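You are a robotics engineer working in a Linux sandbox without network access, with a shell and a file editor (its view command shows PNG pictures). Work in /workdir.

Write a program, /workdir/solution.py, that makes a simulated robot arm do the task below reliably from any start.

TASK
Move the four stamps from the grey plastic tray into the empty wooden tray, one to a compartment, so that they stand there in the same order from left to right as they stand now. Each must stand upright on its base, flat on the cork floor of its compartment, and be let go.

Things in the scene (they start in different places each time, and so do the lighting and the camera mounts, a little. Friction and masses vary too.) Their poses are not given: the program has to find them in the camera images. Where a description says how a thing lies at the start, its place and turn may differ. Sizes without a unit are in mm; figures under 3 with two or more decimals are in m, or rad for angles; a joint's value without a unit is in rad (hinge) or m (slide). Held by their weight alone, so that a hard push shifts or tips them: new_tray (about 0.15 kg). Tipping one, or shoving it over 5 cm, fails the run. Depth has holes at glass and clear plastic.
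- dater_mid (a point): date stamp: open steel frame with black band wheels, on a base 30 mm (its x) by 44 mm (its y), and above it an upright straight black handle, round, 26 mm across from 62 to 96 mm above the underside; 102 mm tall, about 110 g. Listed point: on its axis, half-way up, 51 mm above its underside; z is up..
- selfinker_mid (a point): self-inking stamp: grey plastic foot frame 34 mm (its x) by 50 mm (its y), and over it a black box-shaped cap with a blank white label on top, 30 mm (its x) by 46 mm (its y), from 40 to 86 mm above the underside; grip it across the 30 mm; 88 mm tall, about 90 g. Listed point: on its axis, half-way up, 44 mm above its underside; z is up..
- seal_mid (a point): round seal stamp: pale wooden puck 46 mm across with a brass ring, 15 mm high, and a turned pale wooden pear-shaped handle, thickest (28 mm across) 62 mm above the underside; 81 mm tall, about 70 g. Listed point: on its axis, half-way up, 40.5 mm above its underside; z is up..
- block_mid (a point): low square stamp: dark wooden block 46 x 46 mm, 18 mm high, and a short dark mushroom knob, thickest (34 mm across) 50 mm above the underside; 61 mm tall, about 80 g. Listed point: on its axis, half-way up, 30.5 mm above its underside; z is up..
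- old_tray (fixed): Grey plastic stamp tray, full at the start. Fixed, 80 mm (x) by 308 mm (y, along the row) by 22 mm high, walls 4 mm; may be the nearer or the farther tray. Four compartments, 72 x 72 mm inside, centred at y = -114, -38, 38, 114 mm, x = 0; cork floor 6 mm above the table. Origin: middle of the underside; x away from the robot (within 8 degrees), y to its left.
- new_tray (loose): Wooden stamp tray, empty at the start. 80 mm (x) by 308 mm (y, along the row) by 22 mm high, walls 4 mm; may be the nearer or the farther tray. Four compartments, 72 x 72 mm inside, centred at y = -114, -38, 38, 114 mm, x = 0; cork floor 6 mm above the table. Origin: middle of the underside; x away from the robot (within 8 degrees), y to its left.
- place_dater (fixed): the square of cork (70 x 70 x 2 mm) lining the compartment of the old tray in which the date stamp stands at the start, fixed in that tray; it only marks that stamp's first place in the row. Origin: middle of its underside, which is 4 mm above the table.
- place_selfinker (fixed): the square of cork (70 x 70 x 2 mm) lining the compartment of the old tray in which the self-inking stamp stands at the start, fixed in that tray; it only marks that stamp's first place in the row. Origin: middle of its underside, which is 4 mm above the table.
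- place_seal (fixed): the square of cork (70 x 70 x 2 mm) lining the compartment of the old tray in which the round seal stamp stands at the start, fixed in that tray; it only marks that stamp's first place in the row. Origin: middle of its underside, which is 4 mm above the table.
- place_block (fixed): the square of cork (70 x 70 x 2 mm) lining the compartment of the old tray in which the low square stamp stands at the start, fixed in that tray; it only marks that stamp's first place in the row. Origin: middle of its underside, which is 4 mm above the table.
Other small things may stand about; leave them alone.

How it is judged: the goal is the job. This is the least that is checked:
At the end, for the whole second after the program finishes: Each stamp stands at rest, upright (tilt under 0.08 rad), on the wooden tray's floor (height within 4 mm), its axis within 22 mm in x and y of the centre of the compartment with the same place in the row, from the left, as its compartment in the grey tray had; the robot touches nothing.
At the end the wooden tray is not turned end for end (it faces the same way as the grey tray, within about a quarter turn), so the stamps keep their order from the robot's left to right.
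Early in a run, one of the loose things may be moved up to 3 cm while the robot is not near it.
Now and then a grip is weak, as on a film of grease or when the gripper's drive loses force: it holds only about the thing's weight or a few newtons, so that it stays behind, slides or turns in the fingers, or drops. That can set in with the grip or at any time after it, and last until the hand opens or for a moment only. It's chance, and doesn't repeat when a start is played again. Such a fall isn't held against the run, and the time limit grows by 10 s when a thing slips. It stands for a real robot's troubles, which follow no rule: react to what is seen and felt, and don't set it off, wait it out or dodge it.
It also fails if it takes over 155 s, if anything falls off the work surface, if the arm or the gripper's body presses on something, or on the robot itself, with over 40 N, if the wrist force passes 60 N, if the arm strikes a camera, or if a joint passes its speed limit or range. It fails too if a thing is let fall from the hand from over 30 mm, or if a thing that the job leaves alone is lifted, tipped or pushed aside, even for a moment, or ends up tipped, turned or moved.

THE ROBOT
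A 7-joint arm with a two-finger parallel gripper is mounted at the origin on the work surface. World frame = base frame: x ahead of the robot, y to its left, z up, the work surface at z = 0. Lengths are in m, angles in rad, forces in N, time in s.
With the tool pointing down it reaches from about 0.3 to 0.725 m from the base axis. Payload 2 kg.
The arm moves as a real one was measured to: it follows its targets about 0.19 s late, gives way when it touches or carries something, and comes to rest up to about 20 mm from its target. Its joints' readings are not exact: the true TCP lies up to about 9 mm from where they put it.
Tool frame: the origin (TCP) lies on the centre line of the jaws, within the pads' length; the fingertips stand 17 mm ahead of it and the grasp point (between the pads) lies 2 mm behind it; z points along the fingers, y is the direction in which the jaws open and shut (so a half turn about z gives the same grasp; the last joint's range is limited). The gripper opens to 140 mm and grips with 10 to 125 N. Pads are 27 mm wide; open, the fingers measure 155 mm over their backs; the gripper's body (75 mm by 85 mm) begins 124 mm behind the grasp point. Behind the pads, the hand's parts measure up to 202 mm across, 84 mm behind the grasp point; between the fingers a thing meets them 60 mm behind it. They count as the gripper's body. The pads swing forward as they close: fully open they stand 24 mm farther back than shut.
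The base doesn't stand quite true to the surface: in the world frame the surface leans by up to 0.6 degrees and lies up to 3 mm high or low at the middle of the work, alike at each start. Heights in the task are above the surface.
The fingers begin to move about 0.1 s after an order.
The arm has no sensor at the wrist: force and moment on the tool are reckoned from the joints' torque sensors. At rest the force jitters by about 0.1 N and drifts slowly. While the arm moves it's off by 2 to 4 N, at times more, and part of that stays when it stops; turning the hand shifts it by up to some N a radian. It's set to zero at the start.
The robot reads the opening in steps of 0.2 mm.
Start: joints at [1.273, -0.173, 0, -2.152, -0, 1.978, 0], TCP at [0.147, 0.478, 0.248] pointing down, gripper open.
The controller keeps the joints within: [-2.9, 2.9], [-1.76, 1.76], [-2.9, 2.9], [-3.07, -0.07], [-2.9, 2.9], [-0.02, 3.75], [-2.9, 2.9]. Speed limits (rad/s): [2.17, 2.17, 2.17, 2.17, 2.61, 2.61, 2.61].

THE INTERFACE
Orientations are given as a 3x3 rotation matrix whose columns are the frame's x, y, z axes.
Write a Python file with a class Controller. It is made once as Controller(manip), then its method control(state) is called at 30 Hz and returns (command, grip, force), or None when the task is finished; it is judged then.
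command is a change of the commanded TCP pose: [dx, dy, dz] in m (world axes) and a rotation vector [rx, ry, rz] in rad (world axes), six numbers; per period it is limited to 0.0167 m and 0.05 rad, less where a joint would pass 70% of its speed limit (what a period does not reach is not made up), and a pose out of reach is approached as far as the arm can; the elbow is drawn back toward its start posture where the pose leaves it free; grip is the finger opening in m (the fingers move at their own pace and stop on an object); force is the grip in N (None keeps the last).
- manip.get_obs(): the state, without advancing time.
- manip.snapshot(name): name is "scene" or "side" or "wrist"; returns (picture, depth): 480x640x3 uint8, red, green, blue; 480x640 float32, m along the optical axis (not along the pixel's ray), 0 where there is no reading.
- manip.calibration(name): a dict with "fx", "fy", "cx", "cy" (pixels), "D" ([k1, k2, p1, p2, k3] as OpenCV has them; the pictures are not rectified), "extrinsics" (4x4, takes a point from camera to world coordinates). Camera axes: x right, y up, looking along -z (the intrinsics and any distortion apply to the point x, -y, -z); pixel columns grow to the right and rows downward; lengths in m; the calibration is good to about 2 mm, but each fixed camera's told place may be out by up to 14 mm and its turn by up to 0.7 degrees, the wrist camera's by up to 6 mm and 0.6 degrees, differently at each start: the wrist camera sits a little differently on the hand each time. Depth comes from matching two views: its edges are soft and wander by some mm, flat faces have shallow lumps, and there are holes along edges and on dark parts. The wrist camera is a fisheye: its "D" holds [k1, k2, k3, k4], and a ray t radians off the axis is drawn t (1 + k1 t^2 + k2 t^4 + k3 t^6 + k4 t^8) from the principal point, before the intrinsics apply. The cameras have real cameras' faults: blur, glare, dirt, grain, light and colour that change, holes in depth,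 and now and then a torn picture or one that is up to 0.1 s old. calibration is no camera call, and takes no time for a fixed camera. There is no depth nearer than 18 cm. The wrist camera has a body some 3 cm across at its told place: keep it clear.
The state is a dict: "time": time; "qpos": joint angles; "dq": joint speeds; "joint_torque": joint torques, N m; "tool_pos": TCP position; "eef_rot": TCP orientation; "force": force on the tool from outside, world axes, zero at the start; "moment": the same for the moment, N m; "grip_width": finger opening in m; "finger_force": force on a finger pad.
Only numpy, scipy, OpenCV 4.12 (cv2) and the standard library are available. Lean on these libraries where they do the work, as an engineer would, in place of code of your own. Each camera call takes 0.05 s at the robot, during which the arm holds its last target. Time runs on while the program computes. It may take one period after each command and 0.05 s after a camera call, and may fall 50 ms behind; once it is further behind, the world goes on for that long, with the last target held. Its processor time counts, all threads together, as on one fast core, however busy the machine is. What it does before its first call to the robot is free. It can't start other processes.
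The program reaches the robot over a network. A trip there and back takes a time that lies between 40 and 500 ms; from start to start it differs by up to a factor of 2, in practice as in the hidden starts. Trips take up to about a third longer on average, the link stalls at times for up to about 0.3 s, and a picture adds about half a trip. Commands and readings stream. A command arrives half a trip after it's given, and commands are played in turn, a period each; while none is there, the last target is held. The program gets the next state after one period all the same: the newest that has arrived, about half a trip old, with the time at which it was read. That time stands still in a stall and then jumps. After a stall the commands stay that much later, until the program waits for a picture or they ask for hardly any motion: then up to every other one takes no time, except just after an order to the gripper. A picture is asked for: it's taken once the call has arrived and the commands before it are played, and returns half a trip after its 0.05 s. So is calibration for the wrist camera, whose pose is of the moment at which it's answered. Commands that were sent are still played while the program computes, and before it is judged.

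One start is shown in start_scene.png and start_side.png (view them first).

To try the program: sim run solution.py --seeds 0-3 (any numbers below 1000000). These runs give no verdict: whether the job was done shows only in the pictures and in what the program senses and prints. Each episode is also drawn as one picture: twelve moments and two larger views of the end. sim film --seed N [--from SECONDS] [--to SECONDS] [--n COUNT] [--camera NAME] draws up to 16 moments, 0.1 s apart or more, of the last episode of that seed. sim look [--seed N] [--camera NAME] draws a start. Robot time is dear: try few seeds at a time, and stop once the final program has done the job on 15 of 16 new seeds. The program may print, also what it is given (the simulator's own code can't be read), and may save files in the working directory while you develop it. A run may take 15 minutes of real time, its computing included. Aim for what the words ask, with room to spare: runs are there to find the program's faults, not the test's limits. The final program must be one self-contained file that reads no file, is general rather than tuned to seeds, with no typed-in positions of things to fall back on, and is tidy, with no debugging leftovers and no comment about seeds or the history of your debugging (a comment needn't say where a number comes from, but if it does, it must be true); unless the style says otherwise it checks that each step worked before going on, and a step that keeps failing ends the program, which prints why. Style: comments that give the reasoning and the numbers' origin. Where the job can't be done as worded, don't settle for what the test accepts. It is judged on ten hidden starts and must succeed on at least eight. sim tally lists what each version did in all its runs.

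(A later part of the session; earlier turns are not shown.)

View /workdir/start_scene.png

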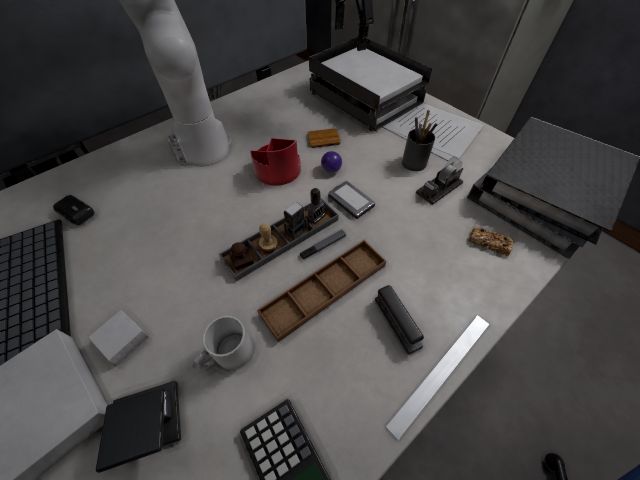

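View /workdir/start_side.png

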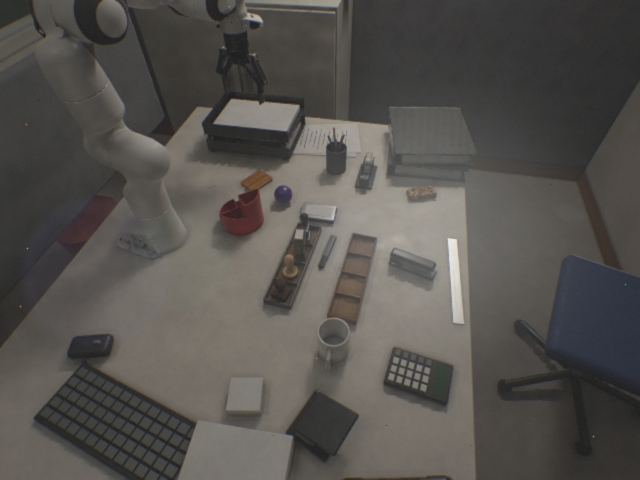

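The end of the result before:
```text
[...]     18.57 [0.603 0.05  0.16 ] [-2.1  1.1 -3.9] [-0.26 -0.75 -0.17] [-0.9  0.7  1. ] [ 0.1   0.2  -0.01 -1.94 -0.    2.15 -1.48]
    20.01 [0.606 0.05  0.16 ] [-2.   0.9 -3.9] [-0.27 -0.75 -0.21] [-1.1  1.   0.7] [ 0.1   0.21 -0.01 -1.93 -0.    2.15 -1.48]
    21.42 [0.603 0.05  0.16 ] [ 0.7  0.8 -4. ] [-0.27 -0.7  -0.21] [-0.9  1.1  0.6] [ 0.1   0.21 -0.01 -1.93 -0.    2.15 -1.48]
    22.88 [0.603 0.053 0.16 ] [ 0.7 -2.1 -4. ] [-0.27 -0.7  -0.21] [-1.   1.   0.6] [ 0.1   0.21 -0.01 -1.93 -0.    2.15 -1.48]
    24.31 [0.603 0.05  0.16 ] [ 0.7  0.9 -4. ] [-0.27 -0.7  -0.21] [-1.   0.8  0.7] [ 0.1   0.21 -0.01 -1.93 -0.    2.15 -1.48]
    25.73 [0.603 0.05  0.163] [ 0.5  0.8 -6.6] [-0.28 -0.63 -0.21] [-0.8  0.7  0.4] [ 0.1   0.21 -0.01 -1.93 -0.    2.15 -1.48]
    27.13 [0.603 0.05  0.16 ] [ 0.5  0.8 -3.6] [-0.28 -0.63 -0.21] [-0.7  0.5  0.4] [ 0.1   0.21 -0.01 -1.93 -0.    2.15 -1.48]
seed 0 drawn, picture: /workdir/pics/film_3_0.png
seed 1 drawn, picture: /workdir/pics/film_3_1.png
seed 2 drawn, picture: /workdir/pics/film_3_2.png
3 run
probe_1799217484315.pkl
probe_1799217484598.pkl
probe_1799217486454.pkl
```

```bash
cd /workdir; cat > dev/v.py <<'E'
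import pickle,glob,numpy as np,cv2
np.set_printoptions(precision=4,suppress=True)
for k,f in enumerate(sorted(glob.glob('dev/data/probe_*'))):
    log,shots=pickle.load(open(f,'rb'))
    rows=[]
    for n,im,d,c,o,st in shots:
        if n!='wrist': continue
        T=np.eye(4);T[:3,:3]=o['eef_rot'];T[:3,3]=o['tool_pos']
        print(o['time'],st['time'],(np.linalg.inv(T)@c['extrinsics'])[:3].ravel())
        dv=cv2.applyColorMap(np.clip((d-.15)/.4*255,0,255).astype('u1'),cv2.COLORMAP_TURBO); dv[d==0]=0
        rows.append(np.hstack([im[...,::-1],dv]))
    cv2.imwrite(f'pics/p{k}a.png',np.vstack(rows[1:4]));cv2.imwrite(f'pics/p{k}b.png',np.vstack(rows[4:6]))
E
python3 dev/v.py
```

View /workdir/pics/p0a.png

View /workdir/pics/p1b.png

```text
0.9167 0.0 [-0.0014 -0.9693 -0.2458 -0.0829 -1.      0.0014  0.0001  0.0111  0.0002
  0.2458 -0.9693 -0.2066]
6.775 6.2333 [-0.0014 -0.9693 -0.2458 -0.0829 -1.      0.0014  0.0001  0.0111  0.0002
  0.2458 -0.9693 -0.2066]
9.2083 8.75 [-0.0014 -0.9693 -0.2458 -0.0829 -1.      0.0014  0.0001  0.0111  0.0002
  0.2458 -0.9693 -0.2066]
11.9083 11.4333 [-0.0014 -0.9693 -0.2458 -0.0829 -1.      0.0014  0.0001  0.0111  0.0002
  0.2458 -0.9693 -0.2066]
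14.3917 14.0167 [-0.0014 -0.9693 -0.2458 -0.0829 -1.      0.0014  0.0001  0.0111  0.0002
  0.2458 -0.9693 -0.2066]
17.1333 16.6667 [-0.0014 -0.9693 -0.2458 -0.0829 -1.      0.0014  0.0001  0.0111  0.0002
  0.2458 -0.9693 -0.2066]
0.975 0.0 [-0.0014 -0.9693 -0.2458 -0.0829 -1.      0.0014  0.0001  0.0111  0.0002
  0.2458 -0.9693 -0.2066]
6.8 6.3 [-0.0014 -0.9693 -0.2458 -0.0829 -1.      0.0014  0.0001  0.0111  0.0002
  0.2458 -0.9693 -0.2066]
9.3 8.8083 [-0.0014 -0.9693 -0.2458 -0.0829 -1.      0.0014  0.0001  0.0111  0.0002
  0.2458 -0.9693 -0.2066]
12.0167 11.5333 [-0.0014 -0.9693 -0.2458 -0.0829 -1.      0.0014  0.0001  0.0111  0.0002
  0.2458 -0.9693 -0.2066]
14.575 14.1333 [-0.0014 -0.9693 -0.2458 -0.0829 -1.      0.0014  0.0001  0.0111  0.0003
  0.2458 -0.9693 -0.2066]
17.3083 16.85 [-0.0014 -0.9693 -0.2458 -0.0829 -1.      0.0014  0.0001  0.0111  0.0003
  0.2458 -0.9693 -0.2066]
0.6917 0.0 [-0.0014 -0.9693 -0.2458 -0.0829 -1.      0.0014  0.0001  0.0111  0.0002
  0.2458 -0.9693 -0.2066]
6.375 6.0333 [-0.0014 -0.9693 -0.2458 -0.0829 -1.      0.0014  0.0001  0.0111  0.0002
  0.2458 -0.9693 -0.2066]
8.7417 8.375 [-0.0014 -0.9693 -0.2458 -0.0829 -1.      0.0014  0.0001  0.0111  0.0002
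  0.2458 -0.9693 -0.2066]
11.35 10.975 [-0.0014 -0.9693 -0.2458 -0.0829 -1.      0.0014  0.0001  0.0111  0.0002
  0.2458 -0.9693 -0.2066]
13.7667 13.45 [-0.0014 -0.9693 -0.2458 -0.0829 -1.      0.0014  0.0001  0.0111  0.0002
  0.2458 -0.9693 -0.2066]
16.375 16.025 [-0.0014 -0.9693 -0.2458 -0.0829 -1.      0.0014  0.0001  0.0111  0.0002
  0.2458 -0.9693 -0.2066]
```

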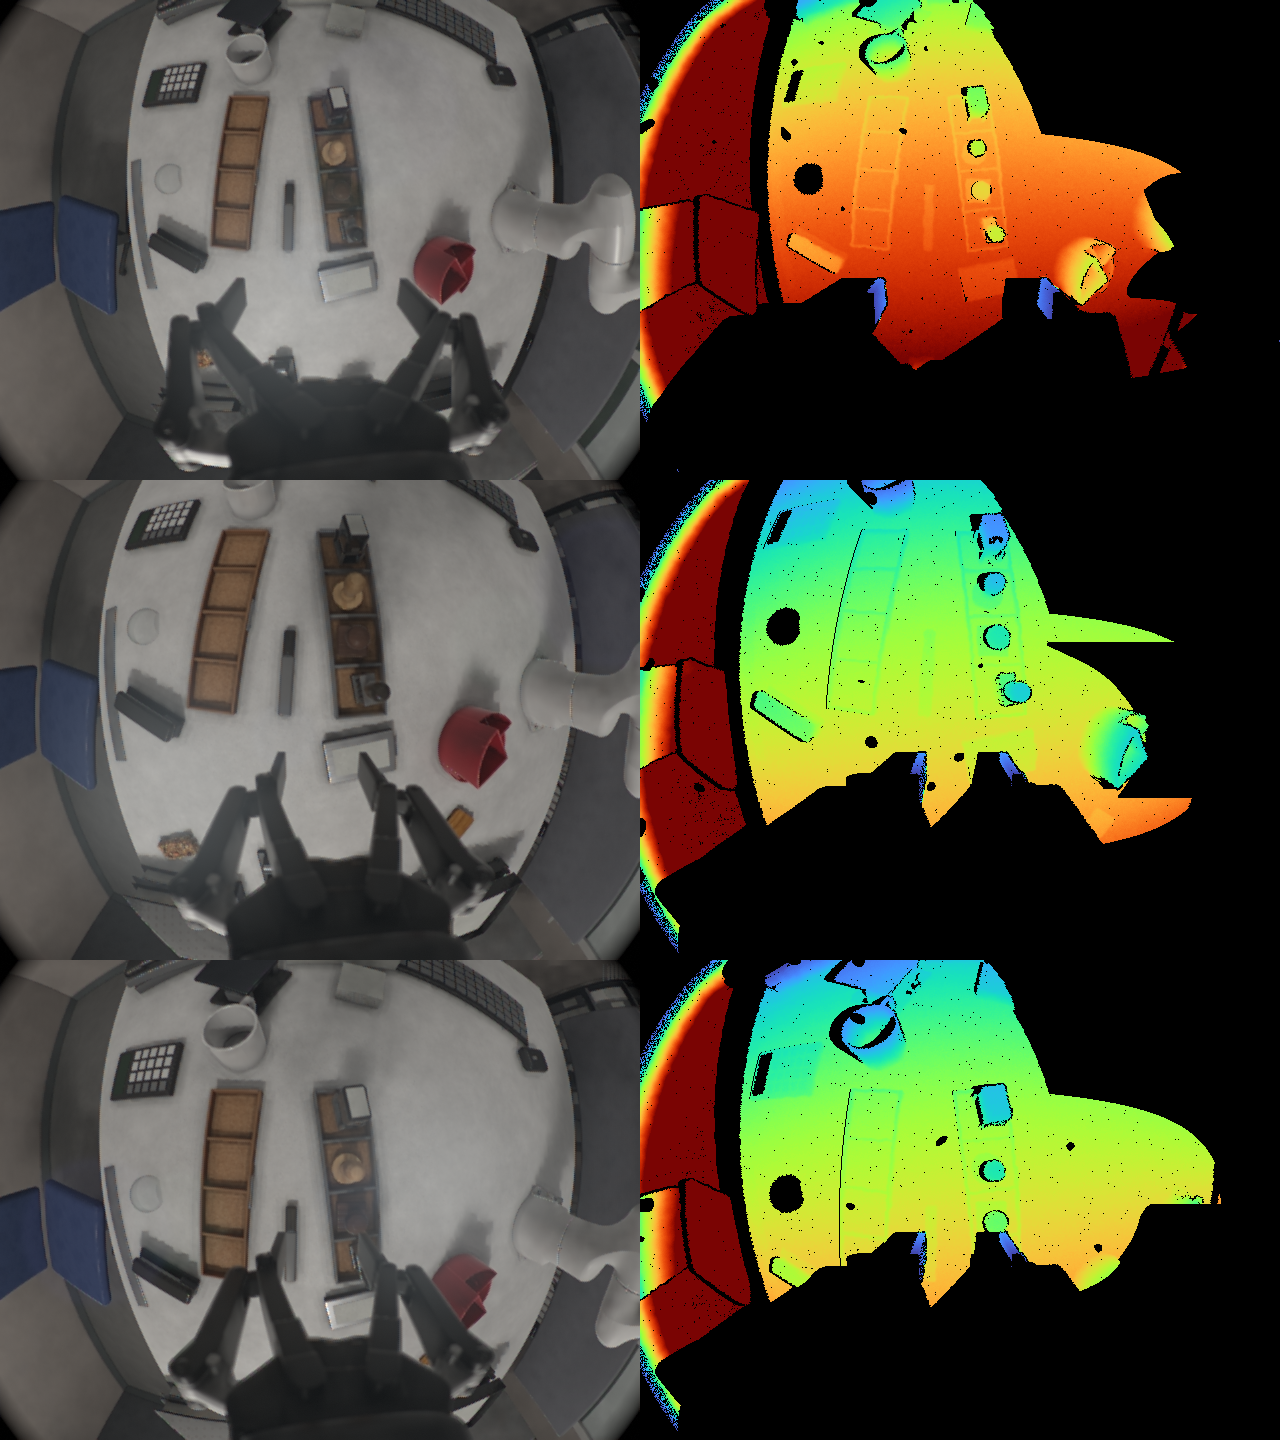

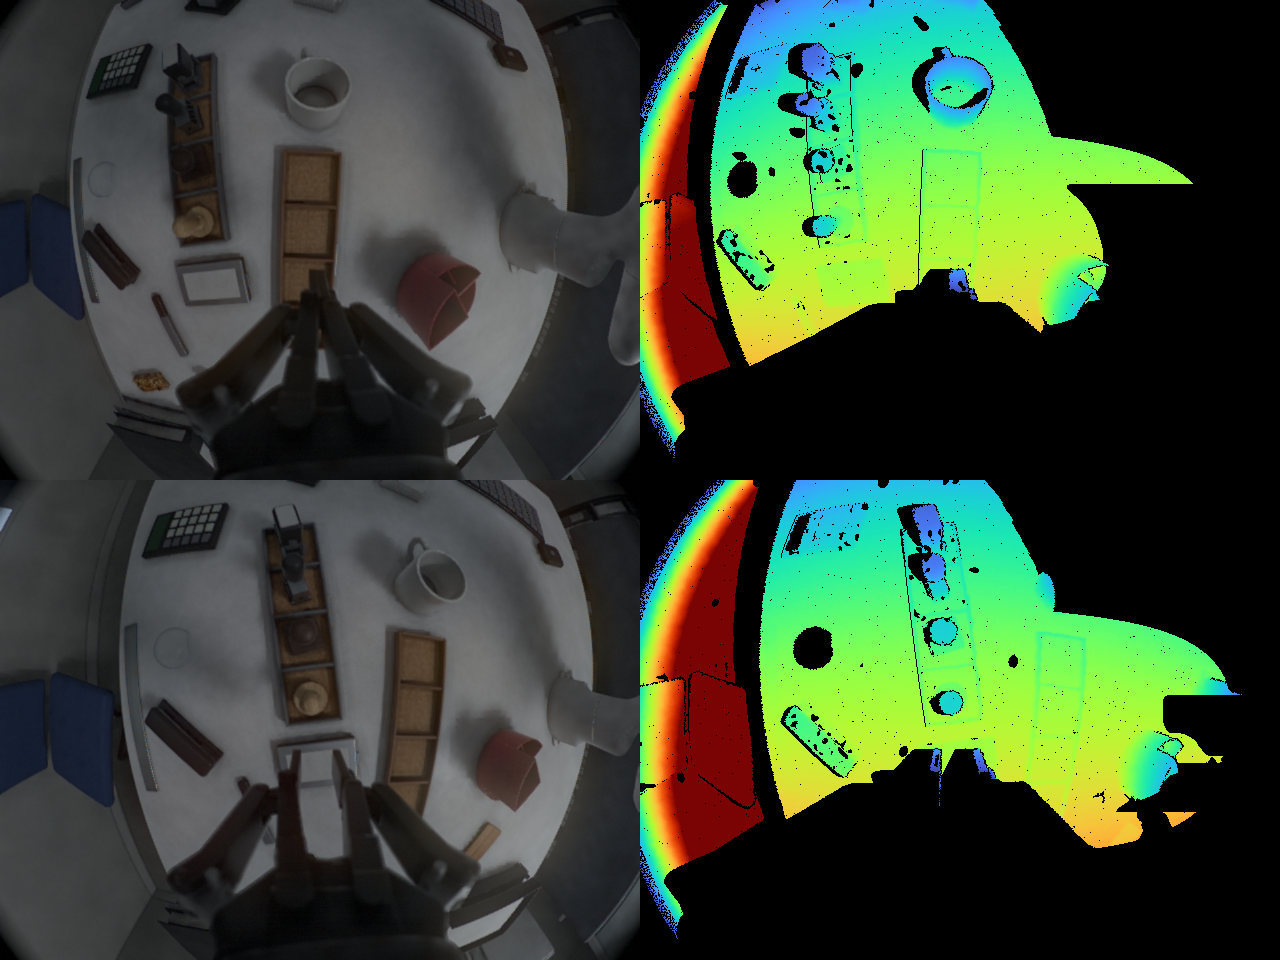

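```bash
cd /workdir; cat > dev/lib.py <<'E'
import pickle,glob,numpy as np,cv2
np.set_printoptions(precision=4,suppress=True,linewidth=160)
def rays(c):
    K=np.array([[c['fx'],0,c['cx']],[0,c['fy'],c['cy']],[0,0,1]])
    u,v=np.meshgrid(np.arange(640.),np.arange(480.)); p=np.stack([u,v],-1).reshape(-1,1,2)
    q=(cv2.fisheye.undistortPoints(p,K,np.array(c['D'])) if len(c['D'])==4 else cv2.undistortPoints(p,K,np.array(c['D']))).reshape(480,640,2)
    return np.dstack([q[...,0],-q[...,1],-np.ones((480,640))])
def cloud(d,c):
    E=c['extrinsics']; return (rays(c)*d[...,None])@E[:3,:3].T+E[:3,3]
def level(P):
    m=(abs(P[:,2])<.025)&(abs(P[:,0]-.52)<.22)&(abs(P[:,1])<.25); Q=P[m]
    A=np.c_[Q[:,0]-.52,Q[:,1],np.ones(len(Q))]; k=np.ones(len(Q),bool)
    for t in (.008,.004,.003,.002,.002):
        w=np.linalg.lstsq(A[k],Q[k,2],rcond=None)[0]; r=Q[:,2]-A@w; k=abs(r)<t
    return w,r[k].std(),k.mean()
def top(P,C,s=.001):
    i=((P[:,0]-.3)/s).astype(int); j=((P[:,1]+.25)/s).astype(int); n=int(.5/s); m=(i>=0)&(i<n*.9)&(j>=0)&(j<n)
    o=np.argsort(P[m,2]); H=np.zeros((int(n*.9)+1,n,3),'u1'); I=H.copy()
    col=cv2.applyColorMap(np.clip(np.sqrt(np.maximum(P[m,2]+.003,0)/.12)*255,0,255).astype('u1'),cv2.COLORMAP_TURBO)[:,0]
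    H[i[m][o],j[m][o]]=col[o]; I[i[m][o],j[m][o]]=C[m][o][:,::-1]
    return H[::-1,::-1],I[::-1,::-1]
E
cat > dev/v2.py <<'E'
from lib import *
for k,f in enumerate(sorted(glob.glob('data/probe_*'))):
    log,shots=pickle.load(open(f,'rb'))
    ims=[]
    for n,im,d,c,o,st in shots[:2]+shots[3:]:
        P=cloud(d,c)[d>0]; w,s,fr=level(P); print(k,n,w,s,fr)
        P[:,2]-=w[0]*(P[:,0]-.52)+w[1]*P[:,1]+w[2]
        H,I=top(P,im[d>0],.001); H=np.where(H.any(2,keepdims=True),H,cv2.dilate(H,np.ones((2,2)))); ims.append(H)
    ims.append(I); ims.append(I*0)
    cv2.imwrite(f'../pics/h{k}.png',np.vstack([np.hstack(ims[i:i+3]) for i in (0,3,6)]))
    ims=[]
    for n,im,d,c,o,st in shots[2:]:
        P=(cloud(d,c)[d>0]-o['tool_pos'])@o['eef_rot']; m=(abs(P[:,0])<.04)&(abs(P[:,1])<.1)&(abs(P[:,2])<.04)
        ims.append(np.hstack([cv2.resize(np.clip(im[240:340,220:440,::-1]*2.,0,255).astype('u1'),None,fx=3,fy=3,interpolation=cv2.INTER_CUBIC), cv2.resize(cv2.applyColorMap(np.clip((d[240:340,220:440]-.18)/.07*255,0,255).astype('u1'),cv2.COLORMAP_TURBO),None,fx=3,fy=3,interpolation=0)]))
        for sg in (-1,1):
            Q=P[m&(P[:,1]*sg>0)]
            if len(Q): print(o['grip_width'],len(Q),np.percentile(Q,[3,50,97],axis=0).T.ravel()*1000)
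    cv2.imwrite(f'../pics/f{k}.png',np.vstack([ims[i] for i in (1,2,4,5)]))
E
cd dev; python3 v2.py
```

View /workdir/pics/h1.png

View /workdir/pics/f0.png

```text
0 scene [ 0.0012  0.0195 -0.001 ] 0.0010613239208397867 0.4936268829663963
0 side [0.015  0.0132 0.0002] 0.0011087371787902461 0.41022184779556303
0 wrist [ 0.0056 -0.0042  0.0075] 0.000971215417422989 0.6213102217690543
0 wrist [ 0.0057 -0.0023  0.0079] 0.0008593459877662904 0.6613787193335592
0 wrist [ 0.0035 -0.0036  0.0062] 0.0008617631638497134 0.6370292078059344
0 wrist [ 0.0044 -0.002   0.0069] 0.0008374627955925225 0.687022050634791
0 wrist [ 0.0054 -0.0038  0.0078] 0.0008434517662046975 0.6093541388518025
0.139957 471 [ -9.4251   0.5385  14.7285 -77.3826 -71.9289 -71.1546 -39.0724 -25.5443  -9.0721]
0.139957 425 [-10.2045  -1.6815  16.8215  67.0396  67.9795  74.1825 -39.1855 -26.9182  -1.0306]
0.139957 472 [ -9.5464   0.5282  14.7272 -77.5447 -71.7877 -71.0215 -38.7952 -25.953   -9.8298]
0.139957 406 [-10.2213  -1.9165  13.8744  67.1     67.9746  73.2614 -38.9565 -26.3464  -7.1636]
0.070065 265 [ -9.414   -8.3111  -0.3308 -50.0084 -38.2584 -36.4    -38.7091 -17.7919  12.719 ]
0.070065 264 [-10.2736  -9.0393  19.1712  32.8225  34.6687  39.3725 -38.6017 -17.7557  13.9107]
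0.070065 266 [ -9.6416  -8.6007   0.0747 -49.4207 -37.953  -36.5226 -38.2039 -17.0963  11.4205]
0.070065 248 [-10.301   -9.0989  16.791   32.9946  34.6824  39.2799 -38.8666 -19.2852  16.9338]
0.0 277 [-10.0629  -9.1286  -1.9548 -14.2434  -5.099   -0.4604 -37.7097 -20.7029  15.0484]
0.0 126 [-10.1501  -9.538   -8.7904   0.127    2.5247   5.2019 -33.2564 -14.9173  10.4638]
0.029929 219 [ -9.978   -9.151    2.5786 -32.389  -20.4662 -16.8339 -37.8605 -16.7472  10.7245]
0.029929 165 [-10.4411  -9.7423   2.41    13.1904  16.1681  19.6059 -35.313  -15.1947  29.6333]
1 scene [ 0.0027  0.0178 -0.0035] 0.0010603095953123868 0.49704678044715006
1 side [-0.0057  0.0087 -0.0031] 0.0011105825872873487 0.4147230742519822
1 wrist [0.011  0.0001 0.0073] 0.0009635055247042416 0.6348967702096813
1 wrist [0.0123 0.0012 0.0078] 0.0008567241758940073 0.6968490379234643
1 wrist [ 0.0093 -0.0008  0.0065] 0.0008525300330999623 0.7148056893269124
1 wrist [0.011  0.0016 0.0075] 0.0008392407011016984 0.7108032780065726
1 wrist [ 0.0118 -0.0009  0.0075] 0.0008346113360784679 0.6845877382879001
0.139957 462 [-11.6383  -1.9763  13.0038 -72.8892 -66.98   -66.0953 -38.8668 -25.3886  -9.6623]
0.139957 405 [-11.1994  -2.018   16.1389  72.2599  73.2426  79.4795 -39.1686 -26.3315  -0.2366]
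0.139957 465 [-11.7081  -1.1852  12.8188 -74.0826 -67.1534 -66.0814 -39.2822 -25.9607  -9.0971]
0.139957 398 [-11.468   -2.4716  18.33    72.4526  73.179   79.5516 -39.0983 -26.3811   1.9325]
0.070065 229 [-12.0441 -11.1558  -4.9159 -43.0057 -33.5083 -31.1593 -38.4759 -18.0106   7.3747]
0.070065 283 [-11.9501 -10.6584  14.4206  37.8059  39.4124  44.419  -38.6262 -19.8354  10.9808]
0.070065 225 [-11.967  -11.0283  -3.8974 -43.5805 -33.5062 -30.9986 -37.8195 -17.8048  10.2604]
0.070065 265 [-12.0125 -10.7798  22.1089  37.7635  39.6908  44.7231 -38.0544 -18.7392  16.6263]
0.0 122 [-12.145  -11.0981   0.7651  -9.9981  -2.7626  -0.1756 -37.6513 -21.2804  13.6954]
0.0 223 [-11.6271 -10.9129 -10.0182   0.4619   5.1683  10.2715 -36.0022 -12.7202  10.7262]
0.029929 214 [-12.1625 -11.0499   0.3096 -26.758  -15.5024 -11.7778 -37.9678 -18.2835  13.8207]
0.029929 166 [-11.4863 -10.8848   7.0189  17.8561  21.2665  24.8083 -36.9432 -19.3551  12.9713]
2 scene [-0.0048  0.0172  0.0184] 0.0010614651333372088 0.6100141043723555
2 side [-0.0009  0.015   0.003 ] 0.0011141812722056971 0.39164276935682096
2 wrist [0.0321 0.0009 0.0083] 0.0011436278487331841 0.40161725067385445
2 wrist [0.0343 0.0122 0.0091] 0.0011288148221841865 0.4283788535927793
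2 wrist [0.0197 0.0021 0.0069] 0.0009220843868783523 0.5646289939265909
2 wrist [0.0201 0.0028 0.0082] 0.000898452040877581 0.5973109564222371
2 wrist [0.0254 0.0034 0.0072] 0.0009646786665015529 0.490256876319799
0.139957 491 [-10.9101  -0.2411  13.9787 -77.4207 -73.0242 -72.1945 -39.1519 -25.7256 -10.5533]
0.139957 358 [-10.2065  -1.2559  14.928   66.7283  67.7839  73.6246 -38.6293 -27.5559  -8.5653]
0.139957 487 [-10.7604  -0.4518  13.8121 -77.8719 -72.9578 -72.2243 -38.9001 -25.5322 -10.3959]
0.139957 371 [-10.3165  -0.7889  14.9102  66.8866  67.687   73.6933 -39.0365 -27.8615  -3.5738]
0.070065 291 [-10.591   -9.5327  -2.4498 -46.7529 -38.5304 -37.2305 -37.505  -17.9077   7.4678]
0.070065 230 [-10.8247  -9.7197  10.5698  32.3107  34.7006  39.1049 -37.3773 -18.848    6.7413]
0.070065 280 [-10.5636  -9.0796  -1.499  -48.3017 -38.4534 -37.0881 -37.5059 -16.8187   7.764 ]
0.070065 249 [-10.7245  -9.6662  12.0025  32.5231  34.489   39.1489 -36.7688 -18.1732   7.4651]
0.0 286 [-10.5947  -9.7829  -3.5192 -14.9094  -5.5561  -0.319  -37.7623 -20.8908  15.5289]
0.0 119 [-10.5693  -9.9201  -9.2989   0.1484   2.5027   4.9583 -33.7374 -13.5183  10.6246]
0.029929 218 [-11.0522 -10.2199  -3.9252 -29.6115 -20.473  -17.2812 -37.5875 -20.0538  10.8803]
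0.029929 169 [-10.5831  -9.9883  -4.0489  13.0411  16.3308  19.6764 -35.3762 -16.0327  13.6528]
```

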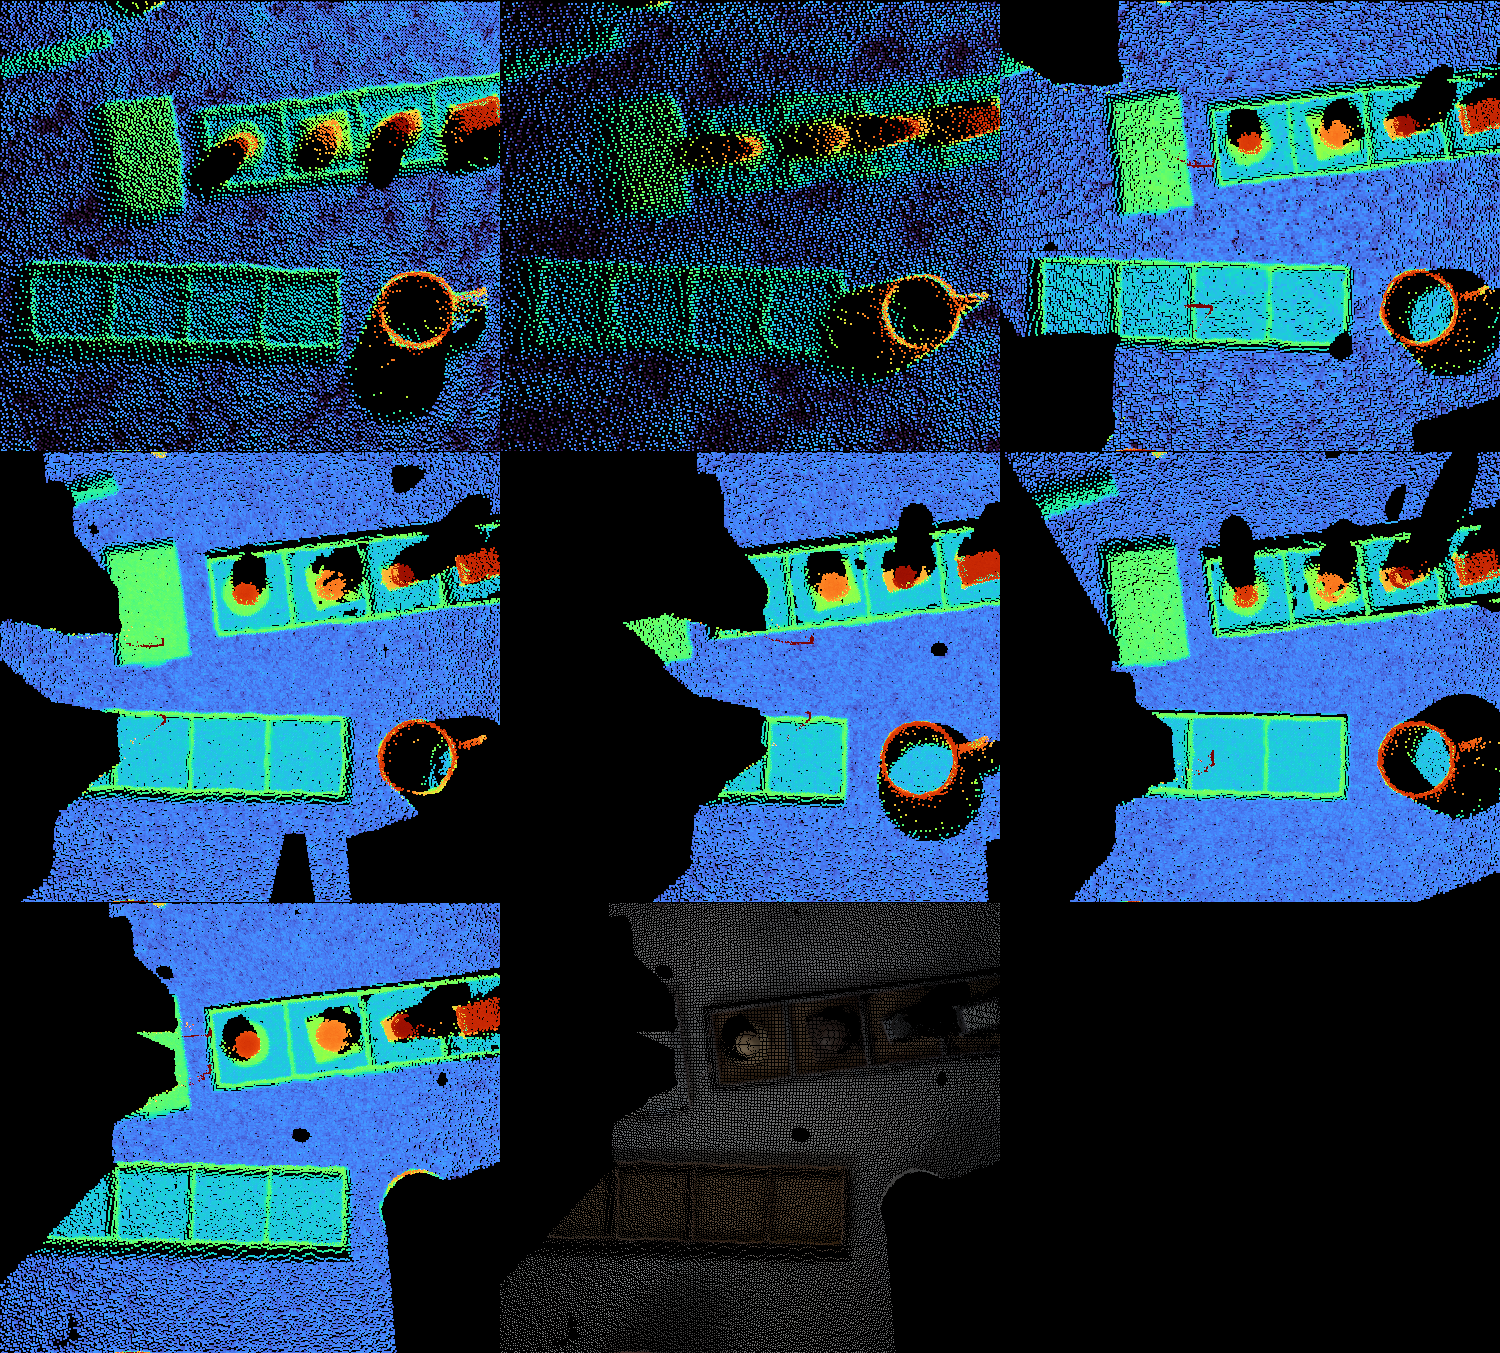

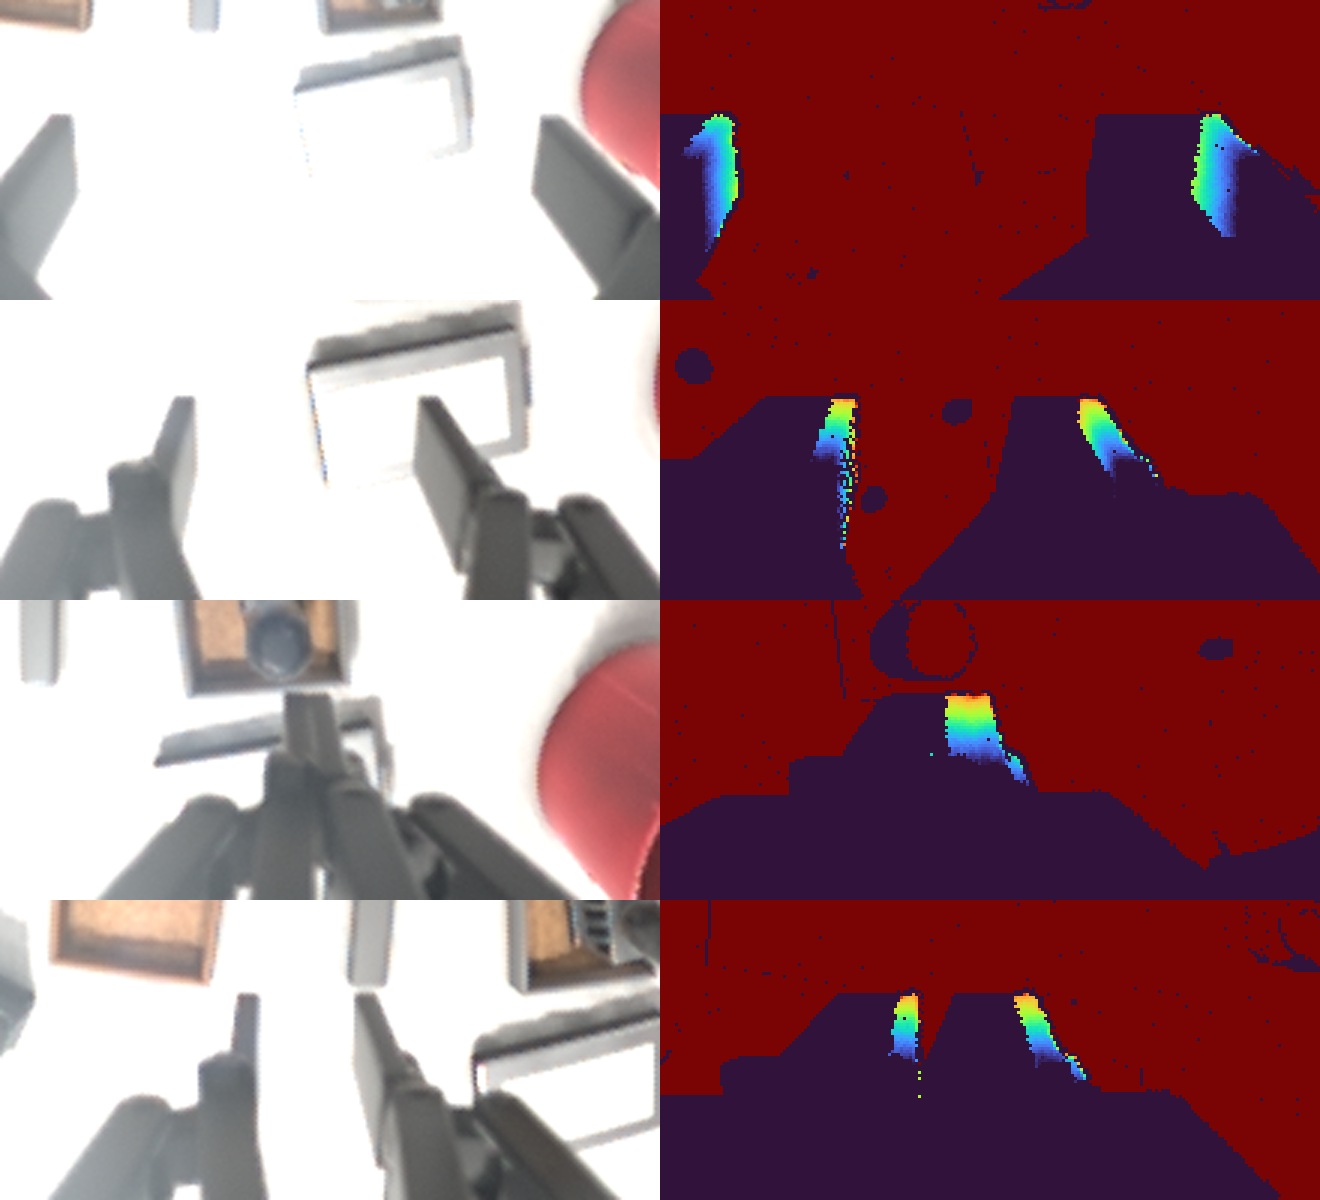

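```bash
cd /workdir/dev; python3 -c "import matplotlib; print(matplotlib.__version__)"; cat > v3.py <<'E'
from lib import *
rows=[];zs=[]
for k,f in enumerate(sorted(glob.glob('data/probe_*'))):
    log,shots=pickle.load(open(f,'rb'))
    ims=[]
    for n,im,d,c,o,st in [shots[0],shots[3],shots[7]]:
        P=cloud(d,c); w,s,fr=level(P[d>0]); h=P[...,2]-(w[0]*(P[...,0]-.52)+w[1]*P[...,1]+w[2])
        v=cv2.applyColorMap(np.clip((h+.01)/.02*255,0,255).astype('u1'),cv2.COLORMAP_TURBO); v[d==0]=0; ims.append(v)
    rows.append(np.hstack(ims))
    im=shots[0][1]; zs.append(cv2.resize(np.clip(im[170:380,205:390,::-1]*1.6,0,255).astype('u1'),None,fx=3.4,fy=3.4,interpolation=cv2.INTER_CUBIC))
cv2.imwrite('../pics/res.png',cv2.resize(np.vstack(rows),None,fx=.75,fy=.75));cv2.imwrite('../pics/z.png',np.hstack(zs))
log,_=pickle.load(open(f,'rb'))
for st,p,R,g in log[225:260:2]: print(round(st['time'],2),p,st['tool_pos'],st['force'],st['grip_width'])
E
python3 v3.py
```

View /workdir/pics/res.png

View /workdir/pics/z.png

```text
8.92 [0.52   0.0811 0.18  ] [0.5177 0.0974 0.1747] [-0.3332  0.9011 -1.3108] 0.070065
8.98 [0.52   0.0683 0.18  ] [0.5177 0.0974 0.1747] [-0.3953  1.0852 -1.16  ] 0.070065
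9.05 [0.52   0.0535 0.18  ] [0.5178 0.0969 0.1747] [-0.7524  1.1911 -1.5053] 0.070065
9.1 [0.52   0.0374 0.18  ] [0.518  0.0959 0.1747] [-0.9032  1.6856 -1.5652] 0.070065
9.17 [0.52   0.0208 0.18  ] [0.5185 0.0928 0.1747] [-0.8586  2.4568 -1.1782] 0.070065
9.25 [0.52   0.0044 0.18  ] [0.5199 0.0851 0.1747] [-1.3887  2.4669 -0.2765] 0.070065
9.31 [ 0.52   -0.0111  0.18  ] [0.521  0.0766 0.1748] [-1.2539  2.4487  0.0184] 0.070065
9.38 [ 0.52  -0.025  0.18 ] [0.5222 0.0637 0.1748] [-0.3364  3.0812 -0.8227] 0.070065
9.45 [ 0.52   -0.0365  0.18  ] [0.5231 0.0457 0.1748] [-2.0369  1.8881 -1.0235] 0.070065
9.45 [ 0.52   -0.0449  0.18  ] [0.5231 0.0457 0.1748] [-2.0369  1.8881 -1.0235] 0.070065
9.58 [ 0.52   -0.0494  0.18  ] [0.5236 0.0101 0.1751] [-2.3505  0.5731 -0.361 ] 0.070065
9.65 [ 0.52 -0.05  0.18] [ 0.5233 -0.007   0.1753] [-2.3236 -1.8801 -0.3802] 0.070065
9.71 [ 0.52 -0.05  0.18] [ 0.5229 -0.0197  0.1755] [-2.215  -1.827  -0.9285] 0.070065
9.78 [ 0.52 -0.05  0.18] [ 0.5222 -0.0327  0.1756] [-1.9832 -1.8575 -0.608 ] 0.070065
9.85 [ 0.52 -0.05  0.18] [ 0.5216 -0.0415  0.1756] [-1.0403 -1.0019  0.4185] 0.070065
9.92 [ 0.52 -0.05  0.18] [ 0.5211 -0.0474  0.1756] [-1.522  -1.4061  1.2545] 0.070065
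9.97 [ 0.52 -0.05  0.18] [ 0.5208 -0.0501  0.1756] [-1.9571 -1.823   1.1163] 0.070065
10.04 [ 0.52 -0.05  0.18] [ 0.5207 -0.0512  0.1756] [-2.2892 -1.1854  0.8051] 0.070065
Traceback (most recent call last):
  File "<string>", line 1, in <module>
    import matplotlib; print(matplotlib.__version__)
    ^^^^^^^^^^^^^^^^^
ModuleNotFoundError: No module named 'matplotlib'
```

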